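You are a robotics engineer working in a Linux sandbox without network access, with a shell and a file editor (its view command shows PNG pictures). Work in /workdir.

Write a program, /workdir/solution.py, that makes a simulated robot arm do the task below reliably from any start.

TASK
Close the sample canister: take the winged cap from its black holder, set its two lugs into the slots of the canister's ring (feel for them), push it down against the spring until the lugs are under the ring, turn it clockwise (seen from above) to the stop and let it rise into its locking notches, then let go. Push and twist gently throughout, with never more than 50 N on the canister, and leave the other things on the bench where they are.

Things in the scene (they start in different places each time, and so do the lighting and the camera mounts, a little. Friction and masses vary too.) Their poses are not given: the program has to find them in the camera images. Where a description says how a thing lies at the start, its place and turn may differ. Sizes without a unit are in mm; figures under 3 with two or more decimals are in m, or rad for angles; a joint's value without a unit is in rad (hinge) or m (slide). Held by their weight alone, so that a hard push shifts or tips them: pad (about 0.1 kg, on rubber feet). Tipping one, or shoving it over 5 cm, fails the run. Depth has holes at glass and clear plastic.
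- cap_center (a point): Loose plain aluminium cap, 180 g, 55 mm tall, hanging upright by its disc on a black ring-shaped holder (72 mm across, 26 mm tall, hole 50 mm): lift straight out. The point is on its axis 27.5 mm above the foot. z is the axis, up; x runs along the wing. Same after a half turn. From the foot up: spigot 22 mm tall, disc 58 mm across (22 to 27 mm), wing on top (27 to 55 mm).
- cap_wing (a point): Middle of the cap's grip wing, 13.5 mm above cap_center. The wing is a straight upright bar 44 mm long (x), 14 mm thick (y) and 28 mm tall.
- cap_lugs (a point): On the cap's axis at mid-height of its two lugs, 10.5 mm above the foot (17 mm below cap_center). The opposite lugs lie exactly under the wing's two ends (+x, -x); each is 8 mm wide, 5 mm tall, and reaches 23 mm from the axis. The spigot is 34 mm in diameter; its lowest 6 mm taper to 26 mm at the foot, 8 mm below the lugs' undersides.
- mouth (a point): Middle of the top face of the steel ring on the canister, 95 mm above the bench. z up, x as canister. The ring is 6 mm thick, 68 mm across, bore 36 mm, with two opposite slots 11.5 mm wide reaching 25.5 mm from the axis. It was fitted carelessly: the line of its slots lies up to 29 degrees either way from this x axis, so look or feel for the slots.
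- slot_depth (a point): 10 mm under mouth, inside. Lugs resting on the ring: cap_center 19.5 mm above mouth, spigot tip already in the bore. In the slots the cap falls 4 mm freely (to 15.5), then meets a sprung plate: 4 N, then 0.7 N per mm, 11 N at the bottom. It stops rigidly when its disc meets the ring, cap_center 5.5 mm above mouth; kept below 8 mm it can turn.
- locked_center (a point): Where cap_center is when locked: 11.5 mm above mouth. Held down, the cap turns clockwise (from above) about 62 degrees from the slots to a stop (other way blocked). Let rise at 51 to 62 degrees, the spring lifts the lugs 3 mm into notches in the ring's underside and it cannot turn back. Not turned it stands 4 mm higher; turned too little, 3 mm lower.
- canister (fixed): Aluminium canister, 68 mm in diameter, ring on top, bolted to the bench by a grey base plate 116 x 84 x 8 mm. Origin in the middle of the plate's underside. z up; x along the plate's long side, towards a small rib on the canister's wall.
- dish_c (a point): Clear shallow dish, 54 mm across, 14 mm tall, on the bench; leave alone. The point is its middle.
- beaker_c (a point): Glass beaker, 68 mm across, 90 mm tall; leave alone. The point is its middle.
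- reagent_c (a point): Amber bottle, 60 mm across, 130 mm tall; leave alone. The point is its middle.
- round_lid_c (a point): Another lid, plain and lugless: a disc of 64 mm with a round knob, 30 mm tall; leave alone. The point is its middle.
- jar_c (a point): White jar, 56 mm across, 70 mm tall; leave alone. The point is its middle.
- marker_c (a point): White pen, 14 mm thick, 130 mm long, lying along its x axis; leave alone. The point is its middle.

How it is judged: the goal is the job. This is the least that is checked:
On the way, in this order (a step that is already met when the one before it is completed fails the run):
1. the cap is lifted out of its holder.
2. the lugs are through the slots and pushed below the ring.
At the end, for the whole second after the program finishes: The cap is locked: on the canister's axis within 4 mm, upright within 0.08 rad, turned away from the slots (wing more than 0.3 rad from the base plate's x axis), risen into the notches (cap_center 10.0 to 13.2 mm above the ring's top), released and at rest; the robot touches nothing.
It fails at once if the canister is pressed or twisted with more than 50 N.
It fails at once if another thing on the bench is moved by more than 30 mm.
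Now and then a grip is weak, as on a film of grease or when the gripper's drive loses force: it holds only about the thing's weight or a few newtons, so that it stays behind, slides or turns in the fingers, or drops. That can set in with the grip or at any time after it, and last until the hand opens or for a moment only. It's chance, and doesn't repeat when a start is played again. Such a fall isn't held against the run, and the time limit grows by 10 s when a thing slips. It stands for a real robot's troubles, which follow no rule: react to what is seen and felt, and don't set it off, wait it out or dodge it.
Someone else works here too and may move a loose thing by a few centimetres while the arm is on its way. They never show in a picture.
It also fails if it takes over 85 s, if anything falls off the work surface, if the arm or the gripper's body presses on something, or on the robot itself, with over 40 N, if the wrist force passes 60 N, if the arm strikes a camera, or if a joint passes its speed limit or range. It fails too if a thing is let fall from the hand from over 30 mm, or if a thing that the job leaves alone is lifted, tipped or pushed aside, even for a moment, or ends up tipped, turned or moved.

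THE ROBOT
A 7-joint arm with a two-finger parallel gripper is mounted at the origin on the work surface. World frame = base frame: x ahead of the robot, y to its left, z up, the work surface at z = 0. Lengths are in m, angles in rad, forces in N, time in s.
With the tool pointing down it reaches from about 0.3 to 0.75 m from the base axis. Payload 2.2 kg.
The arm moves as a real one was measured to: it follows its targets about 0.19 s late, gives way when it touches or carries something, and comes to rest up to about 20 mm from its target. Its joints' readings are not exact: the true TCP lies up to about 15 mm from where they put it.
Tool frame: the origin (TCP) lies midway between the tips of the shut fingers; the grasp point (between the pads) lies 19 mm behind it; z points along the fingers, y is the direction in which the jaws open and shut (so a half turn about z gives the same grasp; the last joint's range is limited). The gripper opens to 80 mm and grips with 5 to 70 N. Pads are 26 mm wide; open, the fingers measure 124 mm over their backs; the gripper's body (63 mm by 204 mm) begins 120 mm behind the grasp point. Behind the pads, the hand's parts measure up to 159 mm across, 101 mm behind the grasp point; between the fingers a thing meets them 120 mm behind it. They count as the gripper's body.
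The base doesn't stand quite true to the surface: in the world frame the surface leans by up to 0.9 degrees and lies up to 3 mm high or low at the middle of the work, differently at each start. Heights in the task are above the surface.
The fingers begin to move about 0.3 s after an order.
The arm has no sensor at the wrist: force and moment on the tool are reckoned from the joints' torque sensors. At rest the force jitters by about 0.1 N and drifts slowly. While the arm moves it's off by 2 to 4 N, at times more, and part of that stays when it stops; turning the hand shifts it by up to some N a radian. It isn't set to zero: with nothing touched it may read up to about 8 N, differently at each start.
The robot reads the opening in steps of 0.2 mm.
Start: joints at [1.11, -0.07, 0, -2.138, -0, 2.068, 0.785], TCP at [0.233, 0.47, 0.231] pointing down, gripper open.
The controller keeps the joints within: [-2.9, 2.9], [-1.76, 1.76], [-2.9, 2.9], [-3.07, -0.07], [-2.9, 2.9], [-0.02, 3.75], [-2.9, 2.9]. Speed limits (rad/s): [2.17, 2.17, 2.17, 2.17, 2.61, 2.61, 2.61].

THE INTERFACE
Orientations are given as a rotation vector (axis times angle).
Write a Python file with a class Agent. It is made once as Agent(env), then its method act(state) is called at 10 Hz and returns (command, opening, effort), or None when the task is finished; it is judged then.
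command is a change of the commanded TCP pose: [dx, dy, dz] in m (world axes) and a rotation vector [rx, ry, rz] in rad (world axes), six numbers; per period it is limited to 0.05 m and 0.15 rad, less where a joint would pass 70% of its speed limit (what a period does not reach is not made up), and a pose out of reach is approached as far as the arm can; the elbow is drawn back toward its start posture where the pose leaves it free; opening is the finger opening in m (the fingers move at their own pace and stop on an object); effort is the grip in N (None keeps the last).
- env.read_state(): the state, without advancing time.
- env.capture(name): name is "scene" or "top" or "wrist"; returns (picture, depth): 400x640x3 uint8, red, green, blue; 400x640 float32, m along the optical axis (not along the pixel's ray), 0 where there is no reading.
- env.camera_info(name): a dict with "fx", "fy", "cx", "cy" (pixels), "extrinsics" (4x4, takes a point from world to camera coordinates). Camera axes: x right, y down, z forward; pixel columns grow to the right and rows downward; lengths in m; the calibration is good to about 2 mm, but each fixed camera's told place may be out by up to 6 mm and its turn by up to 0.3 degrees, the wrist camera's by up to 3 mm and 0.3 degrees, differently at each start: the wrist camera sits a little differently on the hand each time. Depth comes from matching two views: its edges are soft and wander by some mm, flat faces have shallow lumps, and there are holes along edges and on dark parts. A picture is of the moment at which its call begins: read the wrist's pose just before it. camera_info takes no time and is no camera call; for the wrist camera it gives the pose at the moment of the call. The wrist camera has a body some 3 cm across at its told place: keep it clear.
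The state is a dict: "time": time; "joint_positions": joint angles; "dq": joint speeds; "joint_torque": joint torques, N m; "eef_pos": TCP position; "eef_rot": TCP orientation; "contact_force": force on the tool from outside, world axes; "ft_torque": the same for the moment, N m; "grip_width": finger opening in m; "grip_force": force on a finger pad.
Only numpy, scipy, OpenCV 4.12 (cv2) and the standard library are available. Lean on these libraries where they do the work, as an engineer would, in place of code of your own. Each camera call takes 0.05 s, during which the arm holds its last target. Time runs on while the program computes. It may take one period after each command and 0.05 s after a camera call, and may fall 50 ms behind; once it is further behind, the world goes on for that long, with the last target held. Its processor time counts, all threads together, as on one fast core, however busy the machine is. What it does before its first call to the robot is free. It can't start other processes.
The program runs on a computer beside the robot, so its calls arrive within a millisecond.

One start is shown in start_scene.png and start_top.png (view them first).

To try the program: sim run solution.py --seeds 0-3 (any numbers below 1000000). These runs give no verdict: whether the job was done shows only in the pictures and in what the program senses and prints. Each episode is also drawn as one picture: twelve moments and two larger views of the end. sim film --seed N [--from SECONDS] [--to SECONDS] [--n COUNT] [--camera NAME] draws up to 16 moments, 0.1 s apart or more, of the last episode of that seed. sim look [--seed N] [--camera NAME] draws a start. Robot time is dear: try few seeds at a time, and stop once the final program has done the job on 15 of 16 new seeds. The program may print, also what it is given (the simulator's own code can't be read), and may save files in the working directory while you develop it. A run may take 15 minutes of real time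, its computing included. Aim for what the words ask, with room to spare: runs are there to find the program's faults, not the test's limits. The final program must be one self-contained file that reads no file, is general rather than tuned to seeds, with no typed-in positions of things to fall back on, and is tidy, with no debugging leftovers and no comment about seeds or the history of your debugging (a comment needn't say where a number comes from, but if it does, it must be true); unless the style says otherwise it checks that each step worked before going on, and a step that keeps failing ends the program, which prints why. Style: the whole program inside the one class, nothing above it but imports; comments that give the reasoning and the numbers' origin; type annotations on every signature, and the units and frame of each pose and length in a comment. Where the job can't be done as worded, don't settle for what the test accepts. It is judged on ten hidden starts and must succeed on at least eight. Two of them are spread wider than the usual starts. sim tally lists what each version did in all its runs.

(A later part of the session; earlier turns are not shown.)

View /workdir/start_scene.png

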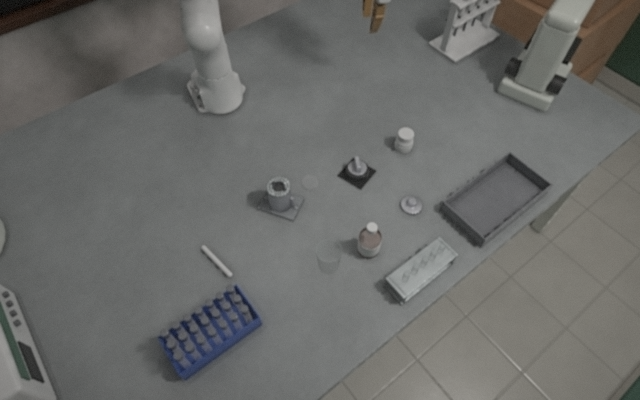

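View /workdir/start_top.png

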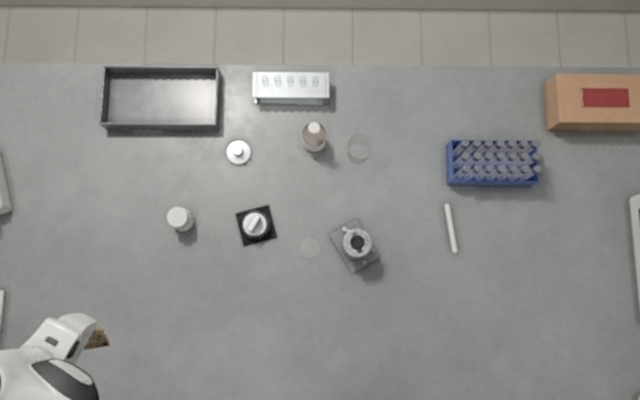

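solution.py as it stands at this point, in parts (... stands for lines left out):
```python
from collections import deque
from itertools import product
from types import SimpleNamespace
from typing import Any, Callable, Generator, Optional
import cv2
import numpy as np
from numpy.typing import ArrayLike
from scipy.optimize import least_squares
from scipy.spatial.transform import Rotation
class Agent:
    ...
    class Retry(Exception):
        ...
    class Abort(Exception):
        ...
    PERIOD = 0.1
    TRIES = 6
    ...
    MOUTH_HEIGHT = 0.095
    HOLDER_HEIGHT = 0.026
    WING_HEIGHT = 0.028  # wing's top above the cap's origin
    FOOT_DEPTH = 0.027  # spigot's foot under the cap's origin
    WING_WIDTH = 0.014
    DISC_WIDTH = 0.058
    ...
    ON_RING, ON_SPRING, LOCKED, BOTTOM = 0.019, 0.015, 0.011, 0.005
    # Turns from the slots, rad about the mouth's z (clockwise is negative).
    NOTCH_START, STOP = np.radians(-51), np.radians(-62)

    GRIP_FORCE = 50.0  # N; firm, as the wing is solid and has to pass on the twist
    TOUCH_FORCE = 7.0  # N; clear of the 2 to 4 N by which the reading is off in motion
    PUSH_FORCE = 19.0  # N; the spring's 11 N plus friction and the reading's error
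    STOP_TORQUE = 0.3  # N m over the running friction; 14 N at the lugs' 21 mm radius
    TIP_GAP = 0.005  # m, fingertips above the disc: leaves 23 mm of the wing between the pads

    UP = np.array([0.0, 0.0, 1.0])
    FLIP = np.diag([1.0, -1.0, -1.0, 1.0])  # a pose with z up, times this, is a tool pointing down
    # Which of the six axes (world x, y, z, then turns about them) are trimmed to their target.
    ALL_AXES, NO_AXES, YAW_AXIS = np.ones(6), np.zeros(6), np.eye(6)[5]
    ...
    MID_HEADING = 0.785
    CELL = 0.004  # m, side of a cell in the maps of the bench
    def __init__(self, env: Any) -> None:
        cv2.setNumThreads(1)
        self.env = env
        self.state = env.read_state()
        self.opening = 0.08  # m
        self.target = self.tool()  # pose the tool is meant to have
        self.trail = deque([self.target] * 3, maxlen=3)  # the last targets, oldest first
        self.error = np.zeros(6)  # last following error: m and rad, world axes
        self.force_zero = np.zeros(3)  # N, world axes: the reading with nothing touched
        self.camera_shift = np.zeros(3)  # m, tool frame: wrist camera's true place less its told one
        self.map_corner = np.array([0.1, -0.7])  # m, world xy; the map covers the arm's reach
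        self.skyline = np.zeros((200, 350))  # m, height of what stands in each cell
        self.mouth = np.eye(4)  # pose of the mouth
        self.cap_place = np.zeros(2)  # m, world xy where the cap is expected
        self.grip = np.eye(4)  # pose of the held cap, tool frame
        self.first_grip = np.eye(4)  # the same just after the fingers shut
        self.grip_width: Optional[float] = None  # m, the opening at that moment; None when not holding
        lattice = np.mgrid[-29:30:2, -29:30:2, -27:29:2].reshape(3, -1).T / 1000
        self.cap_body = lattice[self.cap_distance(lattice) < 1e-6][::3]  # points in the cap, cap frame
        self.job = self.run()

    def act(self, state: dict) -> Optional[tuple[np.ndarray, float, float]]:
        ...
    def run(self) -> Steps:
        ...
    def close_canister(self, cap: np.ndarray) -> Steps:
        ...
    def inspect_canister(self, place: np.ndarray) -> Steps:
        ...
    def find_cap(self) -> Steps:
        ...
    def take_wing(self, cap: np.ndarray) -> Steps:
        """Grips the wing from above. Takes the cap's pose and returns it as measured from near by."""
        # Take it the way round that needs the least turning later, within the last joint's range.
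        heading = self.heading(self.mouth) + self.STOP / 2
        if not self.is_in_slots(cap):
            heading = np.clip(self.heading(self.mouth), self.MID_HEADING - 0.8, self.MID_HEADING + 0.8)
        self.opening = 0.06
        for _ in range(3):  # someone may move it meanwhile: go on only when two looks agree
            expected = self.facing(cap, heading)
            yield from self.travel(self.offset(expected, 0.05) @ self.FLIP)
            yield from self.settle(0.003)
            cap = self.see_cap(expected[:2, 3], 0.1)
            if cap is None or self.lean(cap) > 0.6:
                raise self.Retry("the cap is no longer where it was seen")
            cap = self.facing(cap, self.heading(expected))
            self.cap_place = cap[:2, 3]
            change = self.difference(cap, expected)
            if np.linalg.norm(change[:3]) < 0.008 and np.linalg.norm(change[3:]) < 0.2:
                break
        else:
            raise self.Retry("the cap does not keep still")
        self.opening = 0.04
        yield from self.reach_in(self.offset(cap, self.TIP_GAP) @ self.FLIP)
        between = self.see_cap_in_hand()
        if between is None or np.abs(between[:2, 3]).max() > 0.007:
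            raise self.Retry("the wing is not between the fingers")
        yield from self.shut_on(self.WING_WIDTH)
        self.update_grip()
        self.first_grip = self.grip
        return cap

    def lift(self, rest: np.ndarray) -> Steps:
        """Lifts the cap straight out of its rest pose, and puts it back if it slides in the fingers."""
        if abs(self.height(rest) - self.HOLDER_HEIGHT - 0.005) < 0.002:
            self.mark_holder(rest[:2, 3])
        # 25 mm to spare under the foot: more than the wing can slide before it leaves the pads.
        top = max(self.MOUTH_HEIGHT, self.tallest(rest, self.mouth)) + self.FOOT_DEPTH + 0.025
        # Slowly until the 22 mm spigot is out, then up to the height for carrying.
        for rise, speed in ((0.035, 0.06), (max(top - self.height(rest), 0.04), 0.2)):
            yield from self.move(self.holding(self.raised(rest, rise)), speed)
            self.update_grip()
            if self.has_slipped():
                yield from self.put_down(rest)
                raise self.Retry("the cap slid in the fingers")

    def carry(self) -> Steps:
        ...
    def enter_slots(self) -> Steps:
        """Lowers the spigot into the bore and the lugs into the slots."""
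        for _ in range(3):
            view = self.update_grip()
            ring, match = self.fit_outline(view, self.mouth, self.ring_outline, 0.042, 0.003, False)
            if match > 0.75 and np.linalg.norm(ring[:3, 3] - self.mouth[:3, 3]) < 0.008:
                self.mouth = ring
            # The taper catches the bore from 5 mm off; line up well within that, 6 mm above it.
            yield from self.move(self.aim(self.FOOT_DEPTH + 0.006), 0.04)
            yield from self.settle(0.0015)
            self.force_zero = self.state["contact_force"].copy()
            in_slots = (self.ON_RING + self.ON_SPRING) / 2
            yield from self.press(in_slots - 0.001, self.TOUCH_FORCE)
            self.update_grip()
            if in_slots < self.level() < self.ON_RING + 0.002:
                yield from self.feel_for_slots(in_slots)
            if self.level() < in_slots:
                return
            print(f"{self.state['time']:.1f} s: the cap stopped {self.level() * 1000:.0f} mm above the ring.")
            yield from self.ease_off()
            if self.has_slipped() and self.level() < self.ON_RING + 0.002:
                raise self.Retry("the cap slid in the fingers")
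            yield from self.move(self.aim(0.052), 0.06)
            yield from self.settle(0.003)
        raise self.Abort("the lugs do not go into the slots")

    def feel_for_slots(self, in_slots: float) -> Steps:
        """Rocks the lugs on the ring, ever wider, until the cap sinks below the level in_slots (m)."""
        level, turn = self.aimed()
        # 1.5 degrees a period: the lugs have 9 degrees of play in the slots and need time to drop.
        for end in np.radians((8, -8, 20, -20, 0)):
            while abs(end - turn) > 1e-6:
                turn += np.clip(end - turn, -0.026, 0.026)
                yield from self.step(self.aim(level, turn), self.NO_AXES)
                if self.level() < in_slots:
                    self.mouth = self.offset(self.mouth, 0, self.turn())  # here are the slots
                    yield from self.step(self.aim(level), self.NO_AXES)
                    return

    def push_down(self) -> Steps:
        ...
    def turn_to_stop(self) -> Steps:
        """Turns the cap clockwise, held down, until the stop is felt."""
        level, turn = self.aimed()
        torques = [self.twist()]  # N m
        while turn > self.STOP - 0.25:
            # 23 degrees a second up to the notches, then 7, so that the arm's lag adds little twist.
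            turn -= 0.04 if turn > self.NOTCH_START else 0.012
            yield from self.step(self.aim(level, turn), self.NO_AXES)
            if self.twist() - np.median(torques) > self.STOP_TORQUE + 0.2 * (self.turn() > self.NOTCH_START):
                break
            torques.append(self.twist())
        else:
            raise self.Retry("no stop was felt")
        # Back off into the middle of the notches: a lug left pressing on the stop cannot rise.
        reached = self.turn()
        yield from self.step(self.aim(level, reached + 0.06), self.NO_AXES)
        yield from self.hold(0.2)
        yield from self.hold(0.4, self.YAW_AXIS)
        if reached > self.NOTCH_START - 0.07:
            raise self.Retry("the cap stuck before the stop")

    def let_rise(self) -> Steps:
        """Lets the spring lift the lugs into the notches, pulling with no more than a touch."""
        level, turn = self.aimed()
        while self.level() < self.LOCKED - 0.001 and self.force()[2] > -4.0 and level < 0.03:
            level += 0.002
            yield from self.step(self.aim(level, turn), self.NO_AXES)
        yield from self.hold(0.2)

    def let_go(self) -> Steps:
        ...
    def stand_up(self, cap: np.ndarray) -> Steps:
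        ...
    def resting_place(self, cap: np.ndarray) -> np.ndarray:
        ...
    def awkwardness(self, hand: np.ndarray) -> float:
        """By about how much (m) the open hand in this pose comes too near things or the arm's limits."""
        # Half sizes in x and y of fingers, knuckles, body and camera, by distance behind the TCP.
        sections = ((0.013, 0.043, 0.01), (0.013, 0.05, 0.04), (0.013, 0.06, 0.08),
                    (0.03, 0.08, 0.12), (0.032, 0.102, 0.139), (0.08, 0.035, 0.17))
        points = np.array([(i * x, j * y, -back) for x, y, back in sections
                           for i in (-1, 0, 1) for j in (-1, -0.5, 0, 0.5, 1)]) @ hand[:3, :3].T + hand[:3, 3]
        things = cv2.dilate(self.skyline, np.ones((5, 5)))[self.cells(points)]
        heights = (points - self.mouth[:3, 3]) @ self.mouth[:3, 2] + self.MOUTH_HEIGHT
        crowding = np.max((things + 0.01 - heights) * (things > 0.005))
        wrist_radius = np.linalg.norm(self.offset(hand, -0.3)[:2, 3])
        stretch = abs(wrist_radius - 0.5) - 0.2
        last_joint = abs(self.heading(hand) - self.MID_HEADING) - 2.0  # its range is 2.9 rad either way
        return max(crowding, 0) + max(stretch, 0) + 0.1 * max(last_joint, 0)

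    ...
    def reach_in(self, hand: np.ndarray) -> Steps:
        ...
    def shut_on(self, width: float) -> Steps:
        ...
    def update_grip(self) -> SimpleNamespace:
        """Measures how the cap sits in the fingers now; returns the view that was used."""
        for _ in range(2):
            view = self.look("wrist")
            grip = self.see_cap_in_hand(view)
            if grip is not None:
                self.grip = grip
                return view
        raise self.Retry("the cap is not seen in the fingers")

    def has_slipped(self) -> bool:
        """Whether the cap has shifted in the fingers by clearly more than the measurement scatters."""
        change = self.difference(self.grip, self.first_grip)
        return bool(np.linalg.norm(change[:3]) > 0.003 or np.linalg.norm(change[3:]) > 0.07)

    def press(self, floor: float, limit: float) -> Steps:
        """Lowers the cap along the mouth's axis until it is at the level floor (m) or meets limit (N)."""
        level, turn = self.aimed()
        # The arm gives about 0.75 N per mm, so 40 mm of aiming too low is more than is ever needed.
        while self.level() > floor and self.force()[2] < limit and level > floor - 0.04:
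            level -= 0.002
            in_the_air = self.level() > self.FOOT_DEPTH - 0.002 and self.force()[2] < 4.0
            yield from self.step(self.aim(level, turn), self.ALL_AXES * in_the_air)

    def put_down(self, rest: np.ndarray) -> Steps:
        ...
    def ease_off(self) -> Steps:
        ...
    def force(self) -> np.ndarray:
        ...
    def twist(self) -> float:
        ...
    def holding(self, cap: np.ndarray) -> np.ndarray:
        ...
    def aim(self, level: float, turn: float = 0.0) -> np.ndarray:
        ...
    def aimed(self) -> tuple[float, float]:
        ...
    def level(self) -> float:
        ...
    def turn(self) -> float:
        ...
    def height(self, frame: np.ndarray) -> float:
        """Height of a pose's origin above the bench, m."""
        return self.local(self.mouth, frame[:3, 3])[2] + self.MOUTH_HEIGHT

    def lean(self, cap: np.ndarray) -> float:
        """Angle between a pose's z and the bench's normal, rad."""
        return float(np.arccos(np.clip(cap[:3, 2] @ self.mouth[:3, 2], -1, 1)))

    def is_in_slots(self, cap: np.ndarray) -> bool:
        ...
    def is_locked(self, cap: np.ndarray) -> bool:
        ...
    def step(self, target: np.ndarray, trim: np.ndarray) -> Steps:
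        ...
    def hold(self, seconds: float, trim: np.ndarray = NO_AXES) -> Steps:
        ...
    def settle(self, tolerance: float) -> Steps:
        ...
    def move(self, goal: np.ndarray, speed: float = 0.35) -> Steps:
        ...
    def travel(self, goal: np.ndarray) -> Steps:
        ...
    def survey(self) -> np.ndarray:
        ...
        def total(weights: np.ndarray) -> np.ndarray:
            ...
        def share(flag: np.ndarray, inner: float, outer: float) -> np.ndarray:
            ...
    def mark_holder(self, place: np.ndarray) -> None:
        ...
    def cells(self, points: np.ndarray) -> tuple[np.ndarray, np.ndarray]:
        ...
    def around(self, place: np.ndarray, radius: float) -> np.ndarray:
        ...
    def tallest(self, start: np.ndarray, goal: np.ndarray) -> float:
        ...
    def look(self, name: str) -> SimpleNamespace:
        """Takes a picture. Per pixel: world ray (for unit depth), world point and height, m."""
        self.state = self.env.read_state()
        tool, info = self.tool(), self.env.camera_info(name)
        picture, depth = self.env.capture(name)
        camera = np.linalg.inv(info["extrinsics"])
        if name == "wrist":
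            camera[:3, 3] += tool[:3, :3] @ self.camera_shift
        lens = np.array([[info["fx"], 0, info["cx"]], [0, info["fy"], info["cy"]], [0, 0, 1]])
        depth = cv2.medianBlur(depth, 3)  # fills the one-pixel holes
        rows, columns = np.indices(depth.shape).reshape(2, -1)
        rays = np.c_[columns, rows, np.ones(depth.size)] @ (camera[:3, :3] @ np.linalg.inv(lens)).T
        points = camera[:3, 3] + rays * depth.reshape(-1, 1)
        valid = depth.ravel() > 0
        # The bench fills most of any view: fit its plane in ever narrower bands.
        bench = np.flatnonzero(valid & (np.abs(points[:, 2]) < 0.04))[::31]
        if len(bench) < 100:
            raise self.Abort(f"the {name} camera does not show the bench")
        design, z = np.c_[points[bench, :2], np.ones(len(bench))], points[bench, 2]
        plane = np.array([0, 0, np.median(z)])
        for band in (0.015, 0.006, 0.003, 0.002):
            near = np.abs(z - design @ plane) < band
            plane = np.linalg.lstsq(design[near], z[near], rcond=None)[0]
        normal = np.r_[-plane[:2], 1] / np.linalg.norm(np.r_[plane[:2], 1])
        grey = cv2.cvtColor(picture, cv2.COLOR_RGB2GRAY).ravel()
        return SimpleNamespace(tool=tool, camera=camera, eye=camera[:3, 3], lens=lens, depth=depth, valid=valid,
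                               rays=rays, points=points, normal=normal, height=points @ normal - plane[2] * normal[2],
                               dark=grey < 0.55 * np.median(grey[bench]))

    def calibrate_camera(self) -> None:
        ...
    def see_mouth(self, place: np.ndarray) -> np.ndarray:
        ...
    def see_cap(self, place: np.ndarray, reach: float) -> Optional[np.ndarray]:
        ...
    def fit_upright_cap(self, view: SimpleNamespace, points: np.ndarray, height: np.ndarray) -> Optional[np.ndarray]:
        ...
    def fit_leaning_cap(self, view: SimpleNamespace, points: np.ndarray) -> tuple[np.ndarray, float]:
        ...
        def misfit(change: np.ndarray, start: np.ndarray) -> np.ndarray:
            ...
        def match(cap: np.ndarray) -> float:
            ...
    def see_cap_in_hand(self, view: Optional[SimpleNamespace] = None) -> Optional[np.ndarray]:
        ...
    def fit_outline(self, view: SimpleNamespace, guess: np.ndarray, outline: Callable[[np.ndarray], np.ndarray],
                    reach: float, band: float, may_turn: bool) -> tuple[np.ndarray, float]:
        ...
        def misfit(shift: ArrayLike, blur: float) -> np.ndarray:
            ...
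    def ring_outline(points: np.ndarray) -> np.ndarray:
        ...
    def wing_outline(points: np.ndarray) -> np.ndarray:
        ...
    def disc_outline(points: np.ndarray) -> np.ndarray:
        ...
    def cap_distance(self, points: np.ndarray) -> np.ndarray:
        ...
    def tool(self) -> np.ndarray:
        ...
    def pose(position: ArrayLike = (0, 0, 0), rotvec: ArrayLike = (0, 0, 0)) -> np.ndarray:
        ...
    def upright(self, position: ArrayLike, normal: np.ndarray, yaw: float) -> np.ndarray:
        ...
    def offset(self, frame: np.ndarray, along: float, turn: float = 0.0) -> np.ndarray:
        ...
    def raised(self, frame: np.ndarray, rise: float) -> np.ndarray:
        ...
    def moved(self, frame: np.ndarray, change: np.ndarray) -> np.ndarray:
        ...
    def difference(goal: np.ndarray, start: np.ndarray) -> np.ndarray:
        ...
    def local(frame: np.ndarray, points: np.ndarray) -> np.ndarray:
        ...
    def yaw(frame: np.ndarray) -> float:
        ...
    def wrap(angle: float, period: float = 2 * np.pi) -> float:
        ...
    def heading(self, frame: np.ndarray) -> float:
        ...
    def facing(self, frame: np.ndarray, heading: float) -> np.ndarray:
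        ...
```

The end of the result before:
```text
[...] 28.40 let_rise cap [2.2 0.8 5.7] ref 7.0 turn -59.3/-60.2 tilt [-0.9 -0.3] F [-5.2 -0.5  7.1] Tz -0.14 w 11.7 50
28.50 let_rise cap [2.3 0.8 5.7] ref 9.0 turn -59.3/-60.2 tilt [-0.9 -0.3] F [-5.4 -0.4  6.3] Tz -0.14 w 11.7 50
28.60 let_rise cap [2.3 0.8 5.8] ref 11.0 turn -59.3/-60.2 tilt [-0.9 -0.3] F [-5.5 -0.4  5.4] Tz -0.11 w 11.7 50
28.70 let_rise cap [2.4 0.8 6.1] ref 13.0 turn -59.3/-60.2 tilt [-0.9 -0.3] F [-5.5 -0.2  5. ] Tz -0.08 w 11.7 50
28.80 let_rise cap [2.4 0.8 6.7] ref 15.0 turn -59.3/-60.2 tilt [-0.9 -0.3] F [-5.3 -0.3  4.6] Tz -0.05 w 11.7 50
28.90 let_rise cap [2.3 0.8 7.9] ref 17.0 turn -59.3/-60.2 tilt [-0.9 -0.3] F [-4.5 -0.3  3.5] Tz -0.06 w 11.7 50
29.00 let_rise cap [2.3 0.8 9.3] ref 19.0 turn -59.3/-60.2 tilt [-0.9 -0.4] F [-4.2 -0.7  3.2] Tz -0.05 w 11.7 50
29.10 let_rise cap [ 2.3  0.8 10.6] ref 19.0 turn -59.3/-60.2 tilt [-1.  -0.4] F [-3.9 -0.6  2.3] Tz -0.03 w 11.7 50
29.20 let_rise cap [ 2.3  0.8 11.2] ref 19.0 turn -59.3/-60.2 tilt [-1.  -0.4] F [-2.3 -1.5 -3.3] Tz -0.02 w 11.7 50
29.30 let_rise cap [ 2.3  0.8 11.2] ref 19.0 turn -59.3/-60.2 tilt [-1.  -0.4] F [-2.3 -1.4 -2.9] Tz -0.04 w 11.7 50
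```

```bash
cd /workdir; python3 - <<'E'
s=open('/workdir/solution.py').read()
def rep(a,b,n=1):
    global s
    assert s.count(a)==n,(a,s.count(a))
    s=s.replace(a,b)
rep('''    def press(self, floor''','''    def comply(self, level: float, turn: float) -> Steps:
        """One period of aiming the cap at a level (m) and turn (rad) while the bore guides it.

        The joints' friction would hold the spigot against the bore's edge, so the hand moves
        along with any sideways force over 1.5 N, at a rate that sheds a quarter of it per period.
        """
        sideways = self.force()[:2]
        size = np.linalg.norm(sideways)
        give = sideways / max(size, 1.5) * np.clip(size - 1.5, 0, 4) * 0.0003  # m, world xy
        for command in self.step(self.aim(level, turn), self.NO_AXES):
            yield command + np.r_[give, np.zeros(4)]

    def press(self, floor''')
rep('''            in_the_air = self.level() > self.FOOT_DEPTH - 0.002 and self.force()[2] < 4.0
            yield from self.step(self.aim(level, turn), self.ALL_AXES * in_the_air)
''','''            if self.level() > self.FOOT_DEPTH - 0.002 and self.force()[2] < 4.0:  # still in the air
                yield from self.step(self.aim(level, turn), self.ALL_AXES)
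            else:
                yield from self.comply(level, turn)
''')
rep('''            if in_slots < self.level() < self.ON_RING + 0.002:
''','''            if in_slots < self.level() < self.FOOT_DEPTH - 0.002:  # in the bore, but held up
''')
rep('''                yield from self.step(self.aim(level, turn), self.NO_AXES)
                if self.level() < in_slots:
                    self.mouth = self.offset(self.mouth, 0, self.turn())  # here are the slots
                    yield from self.step(self.aim(level), self.NO_AXES)
''','''                level -= 0.001 * (self.force()[2] < self.TOUCH_FORCE - 2)
                yield from self.comply(level, turn)
                if self.level() < in_slots:
                    self.mouth = self.offset(self.mouth, 0, self.turn())  # here are the slots
                    yield from self.comply(level, 0)
''')
rep('''            turn -= 0.04 if turn > self.NOTCH_START else 0.012
            yield from self.step(self.aim(level, turn), self.NO_AXES)
            if self.twist() - np.median(torques) > self.STOP_TORQUE + 0.2 * (self.turn() > self.NOTCH_START):
                break
''','''            turn -= 0.04 if turn > self.NOTCH_START else 0.01
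            # Keep it at the bottom, but do not lean on the ring: that only adds friction.
            if self.level() > self.BOTTOM + 0.0013 and self.force()[2] < self.PUSH_FORCE:
                level -= 0.001
            elif self.force()[2] > self.PUSH_FORCE - 4:
                level += 0.0005
            yield from self.comply(level, turn)
            # Well before the stop allow twice the torque, as the friction is still building up.
            if self.twist() - np.median(torques) > self.STOP_TORQUE * (2 if self.turn() > self.STOP + 0.05 else 1):
                break
''')
rep("# 23 degrees a second up to the notches, then 7,","# 23 degrees a second up to the notches, then 6,")
rep("STOP_TORQUE = 0.3  # N m over the running friction; 14 N at","STOP_TORQUE = 0.25  # N m over the running friction; 12 N at")
rep('''            level += 0.002
            yield from self.step(self.aim(level, turn), self.NO_AXES)
''','''            level += 0.002
            yield from self.comply(level, turn)
''')
rep('''        self.update_grip()
        self.first_grip = self.grip
''','''        self.first_grip = None
        self.update_grip()
        self.first_grip = self.grip
''')
rep('''        self.first_grip = np.eye(4)  # the same just after the fingers shut
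''','''        self.first_grip: Optional[np.ndarray] = None  # the same just after the fingers shut
''')
rep('''                self.grip = grip
                return view
''','''                self.grip = grip
                if self.first_grip is not None and not self.has_slipped():
                    # With nothing close behind it, the rim's soft edge shows about 1 mm too far in.
                    self.grip[:2, 3] = self.first_grip[:2, 3]
                return view
''')
rep('''        return self.local(self.mouth, frame[:3, 3])[2] + self.MOUTH_HEIGHT
''','''        return self.local(self.bench, frame[:3, 3])[2]
''')
rep("cap[:3, 2] @ self.mouth[:3, 2]","cap[:3, 2] @ self.bench[:3, 2]")
rep('''        heights = (points - self.mouth[:3, 3]) @ self.mouth[:3, 2] + self.MOUTH_HEIGHT
        crowding = np.max((things + 0.01 - heights) * (things > 0.005))
''','''        crowding = np.max((things + 0.01 - self.local(self.bench, points)[:, 2]) * (things > 0.005))
''')
rep('''        self.mouth = np.eye(4)  # pose of the mouth
''','''        self.bench = np.eye(4)  # a pose whose xy plane is the bench as last seen
        self.mouth = np.eye(4)  # pose of the mouth
''')
rep('''        grey = cv2.cvtColor''','''        self.bench = self.upright((0, 0, plane[2]), normal, 0)
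        grey = cv2.cvtColor''')
open('/workdir/solution.py','w').write(s)
E
cat > dev/f_drop.py <<'E'

_A2=Agent
class Agent(_A2):
    # opens the fingers a little once, DELAY s into the carry, to imitate a drop
    t0=None; done=False
    def act(s,st):
        r=super().act(st)
        if r is not None and s.phase=='carry' and not s.done:
            if s.t0 is None: s.t0=st['time']; s.delay=np.random.default_rng().uniform(0,1.0); print('drop after',s.delay)
            if st['time']>s.t0+s.delay:
                if st['grip_width']>0.0135: s.done=True
                else: return r[0],0.018,r[2]
        return r
E
python3 dev/mk.py dev/f_drop.py; sim run dev/run.py --seeds 5-7
```

```text
seed 5: ran (40.21 s, 0.16 s of it while the program computed)
  peaks (forces smoothed over 0.04 s; joint_speed as a share of its limit): {'wrist_N': 16.65, 'joint_speed': 0.46}
  printed:
    0.0 shift [-1.6 -0.4  0. ]
    4.9 inspect_canister [ 408.1 -250.1   95.2] 12.21 [88, 89, 90, 88]
    7.4  see_cap #6 [451.2 214.8  38.3] h 31.45 lean 0.00 turn -29.58 [89, 95]
    9.0  see_cap #7 [449.6 216.8  37.8] h 31.43 lean 0.00 turn -29.16 [93, 96]
    11.5 take_wing lv -53.78 turn -29.03 grip [-2.3  0.2  5.4] 1.1 F [-0.3 -0.1  1.7] Tz -0.65..0.75 [96, 96]
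    13.6 lift lv 57.66 turn -29.43 grip [-2.3  0.2  5.4] 1.0 F [-1.1 -0.4 -1.7] Tz -0.66..-0.18 [91, 91]
    drop after 0.07941172750212522
    14.2 s: the cap turned in the fingers; looking again.
    15.9  see_cap #12 [455.7 215.5  37.8] h 31.34 lean 0.00 turn -31.03 [89, 95]
    17.6  see_cap #13 [453.1 219.1  37.9] h 31.46 lean 0.00 turn -31.91 [94, 96]
    20.2 take_wing lv -53.85 turn -31.88 grip [-1.1 -0.   6.2] 0.5 F [-0.1 -0.8  1.2] Tz -0.70..0.08 [97, 95]
    22.4 lift lv 57.72 turn -31.93 grip [-1.1 -0.   6. ] 0.8 F [ 1.5 -0.2 -1.7] Tz -0.76..-0.20 [92, 90]
    26.2 carry lv 54.06 turn -0.29 grip [-1.1 -0.   6. ] 0.8 F [-0.   0.1 -2.5] Tz -0.63..0.20 []
    28.3 enter_slots lv 15.17 turn 0.02 grip [-1.1 -0.   6.1] 0.5 F [-1.7  0.   3. ] Tz -0.16..0.21 [94, 85, 95]
    29.8 push_down lv 5.71 turn 0.14 grip [-1.1 -0.   5.9] 1.3 F [-4.8  1.5 14.4] Tz 0.06..0.24 [93, 96]
    35.8 turn_to_stop lv 6.29 turn -60.82 grip [-1.1 -0.   5.9] 1.3 F [ 0.8  0.4 14. ] Tz -1.02..0.35 []
    37.1 let_rise lv 11.06 turn -60.83 grip [-1.1 -0.   5.9] 1.3 F [ 1.3 -1.3  1.6] Tz -0.99..-0.86 []
    38.8  see_cap #22 [ 408.3 -251.   107. ] h 106.09 lean 0.00 turn -60.57 [96, 90]
    The cap is locked.
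    /workdir/data/r_19788876.pkl
seed 6: ran (73.64 s, 1.89 s of it while the program computed)
  peaks (forces smoothed over 0.04 s; joint_speed as a share of its limit): {'wrist_N': 4.52, 'joint_speed': 0.41}
  printed:
    0.0 shift [ 0.4 -0.5  0. ]
    3.2 inspect_canister [528.4 172.3 108.2] 18.58 [86, 89, 88, 88]
    5.2  see_cap #6 [ 539.1 -202.4   44.2] h 31.17 lean 0.00 turn -52.66 [91, 95]
    6.5  see_cap #7 [ 539.6 -200.1   43.7] h 31.25 lean 0.00 turn -53.63 [93, 95]
    9.8 take_wing lv -67.09 turn -53.63 grip [-0.6 -0.3  5.6] 0.8 F [-0.2 -0.1  2.4] Tz -0.07..0.49 [97, 94]
    11.8 lift lv 45.44 turn -53.56 grip [-0.6 -0.3  5.4] 1.3 F [ 0.5 -0.4 -1.7] Tz 0.21..0.55 [92, 89]
    drop after 0.34512365027741043
    12.6 s: the cap turned in the fingers; looking again.
    15.3  see_cap #12 [558.8 -80.8  33.6] h 22.01 lean 127.74 turn 0.48 [0, 'L-30', 'L97', 'L4']
    16.6  see_cap #13 [559.9 -78.   34.5] h 22.04 lean 127.44 turn 0.09 [46, 17, 'L96']
    22.1 s: the fingers shut to 53 mm; looking again.
    26.6  see_cap #14 [558.4 -79.9  34.8] h 22.01 lean 127.61 turn 0.38 [0, 'L5', 'L2', 'L96']
    27.8  see_cap #15 [558.6 -77.7  34.8] h 22.13 lean 127.34 turn 0.41 [47, 24, 'L96']
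    33.3 s: the fingers shut to 53 mm; looking again.
    37.8  see_cap #16 [557.7 -80.3  34.8] h 21.94 lean 127.59 turn 1.51 [0, 'L-19', 'L7', 'L95']
    39.0  see_cap #17 [557.5 -78.   34.7] h 22.03 lean 127.70 turn 1.26 [45, 17, 'L96']
    44.6 s: the fingers shut to 53 mm; looking again.
    49.1  see_cap #18 [556.5 -80.5  34.7] h 21.88 lean 127.79 turn 2.59 [0, 'L-18', 'L-5', 'L96']
    50.5  see_cap #19 [556.3 -78.3  34.7] h 22.08 lean 127.38 turn 1.11 [47, 16, 'L96']
    56.1 s: the fingers shut to 53 mm; looking again.
    60.6  see_cap #20 [555.3 -80.4  34.8] h 21.99 lean 127.23 turn 2.13 [0, 'L5', 'L0', 'L96']
    61.8  see_cap #21 [555.3 -78.7  34.6] h 21.97 lean 127.43 turn 1.92 [47, 0, 'L96']
    67.4 s: the fingers shut to 53 mm; looking again.
    71.9  see_cap #22 [553.8 -81.2  35. ] h 22.22 lean 127.89 turn 3.33 [0, 'L3', 'L-10', 'L95']
    Giving up: the cap is not locked after 6 tries.
    /workdir/data/r_19806443.pkl
seed 7: ran (77.32 s, 0.77 s of it while the program computed)
  peaks (forces smoothed over 0.04 s; joint_speed as a share of its limit): {'wrist_N': 6.03, 'joint_speed': 0.71}
  printed:
    0.0 shift [0.4 1.2 0. ]
    4.8 inspect_canister [ 551.6 -227.1  101.5] -22.47 [87, 88, 89, 89]
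    6.6  see_cap #6 [487.3 103.3  41. ] h 31.25 lean 0.00 turn -13.32 [88, 92]
    8.4  see_cap #7 [486.2 106.5  40.4] h 31.29 lean 0.00 turn -14.81 [96, 96]
    10.9 take_wing lv -56.74 turn -14.71 grip [-1.6 -0.1  5.1] 0.8 F [-0.4  0.   0.7] Tz -0.41..-0.11 [97, 96]
    15.7 s: the cap slid in the fingers; looking again.
    17.8  see_cap #12 [487.8 104.4  40.6] h 31.33 lean 0.00 turn -14.24 [95, 92, 93, 95]
    18.9  see_cap #13 [487.6 104.8  40.4] h 31.31 lean 0.00 turn -14.75 [95, 95]
    21.4 take_wing lv -56.62 turn -14.35 grip [-1.6 -0.1  5. ] 0.8 F [-0.6  0.2  0.4] Tz -0.39..-0.23 [97, 96]
    23.6 lift lv 54.52 turn -14.74 grip [-1.6 -0.1  5.1] 0.5 F [-2.2  0.2 -4.5] Tz -0.32..-0.20 [94, 92]
    drop after 0.4653295364950485
    24.5 s: the cap turned in the fingers; looking again.
    27.6  see_cap #18 [499.7  22.9  34. ] h 25.48 lean 54.95 turn 57.54 ['L-66', 'L95']
    28.6  see_cap #19 [499.8  25.7  34.1] h 25.77 lean 54.45 turn 57.62 [50, 0, 'L95']
    34.5 s: the fingers shut to 45 mm; looking again.
    39.5  see_cap #20 [500.1  23.3  34.3] h 25.68 lean 54.73 turn 57.73 ['L-62', 'L96']
    40.5  see_cap #21 [499.9  25.6  34.2] h 25.81 lean 54.80 turn 57.47 ['L96']
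    46.7 s: the fingers shut to 45 mm; looking again.
    50.3  see_cap #22 [500.1  24.8  34.3] h 25.59 lean 54.86 turn 57.97 [0, 'L-41', 'L96', 'L18']
    51.5  see_cap #23 [499.9  26.2  34.1] h 25.64 lean 54.68 turn 59.10 [48, 0, 'L96']
    58.6 s: the fingers shut to 45 mm; looking again.
    63.5  see_cap #24 [500.4  23.4  34.2] h 25.58 lean 54.81 turn 59.02 [52, 0, 'L-68', 'L96']
    64.6  see_cap #25 [499.9  25.6  34.1] h 25.71 lean 54.41 turn 59.00 [48, 0, 'L96']
    70.9 s: the fingers shut to 44 mm; looking again.
    75.8  see_cap #26 [500.5  23.2  34.2] h 25.61 lean 54.76 turn 57.91 [48, 0, 'L-65', 'L95']
    Giving up: the cap is not locked after 6 tries.
    /workdir/data/r_19815790.pkl
seed 5 drawn, picture: /workdir/pics/film_10_5.png
seed 6 drawn, picture: /workdir/pics/film_10_6.png
seed 7 drawn, picture: /workdir/pics/film_10_7.png
3 run
```

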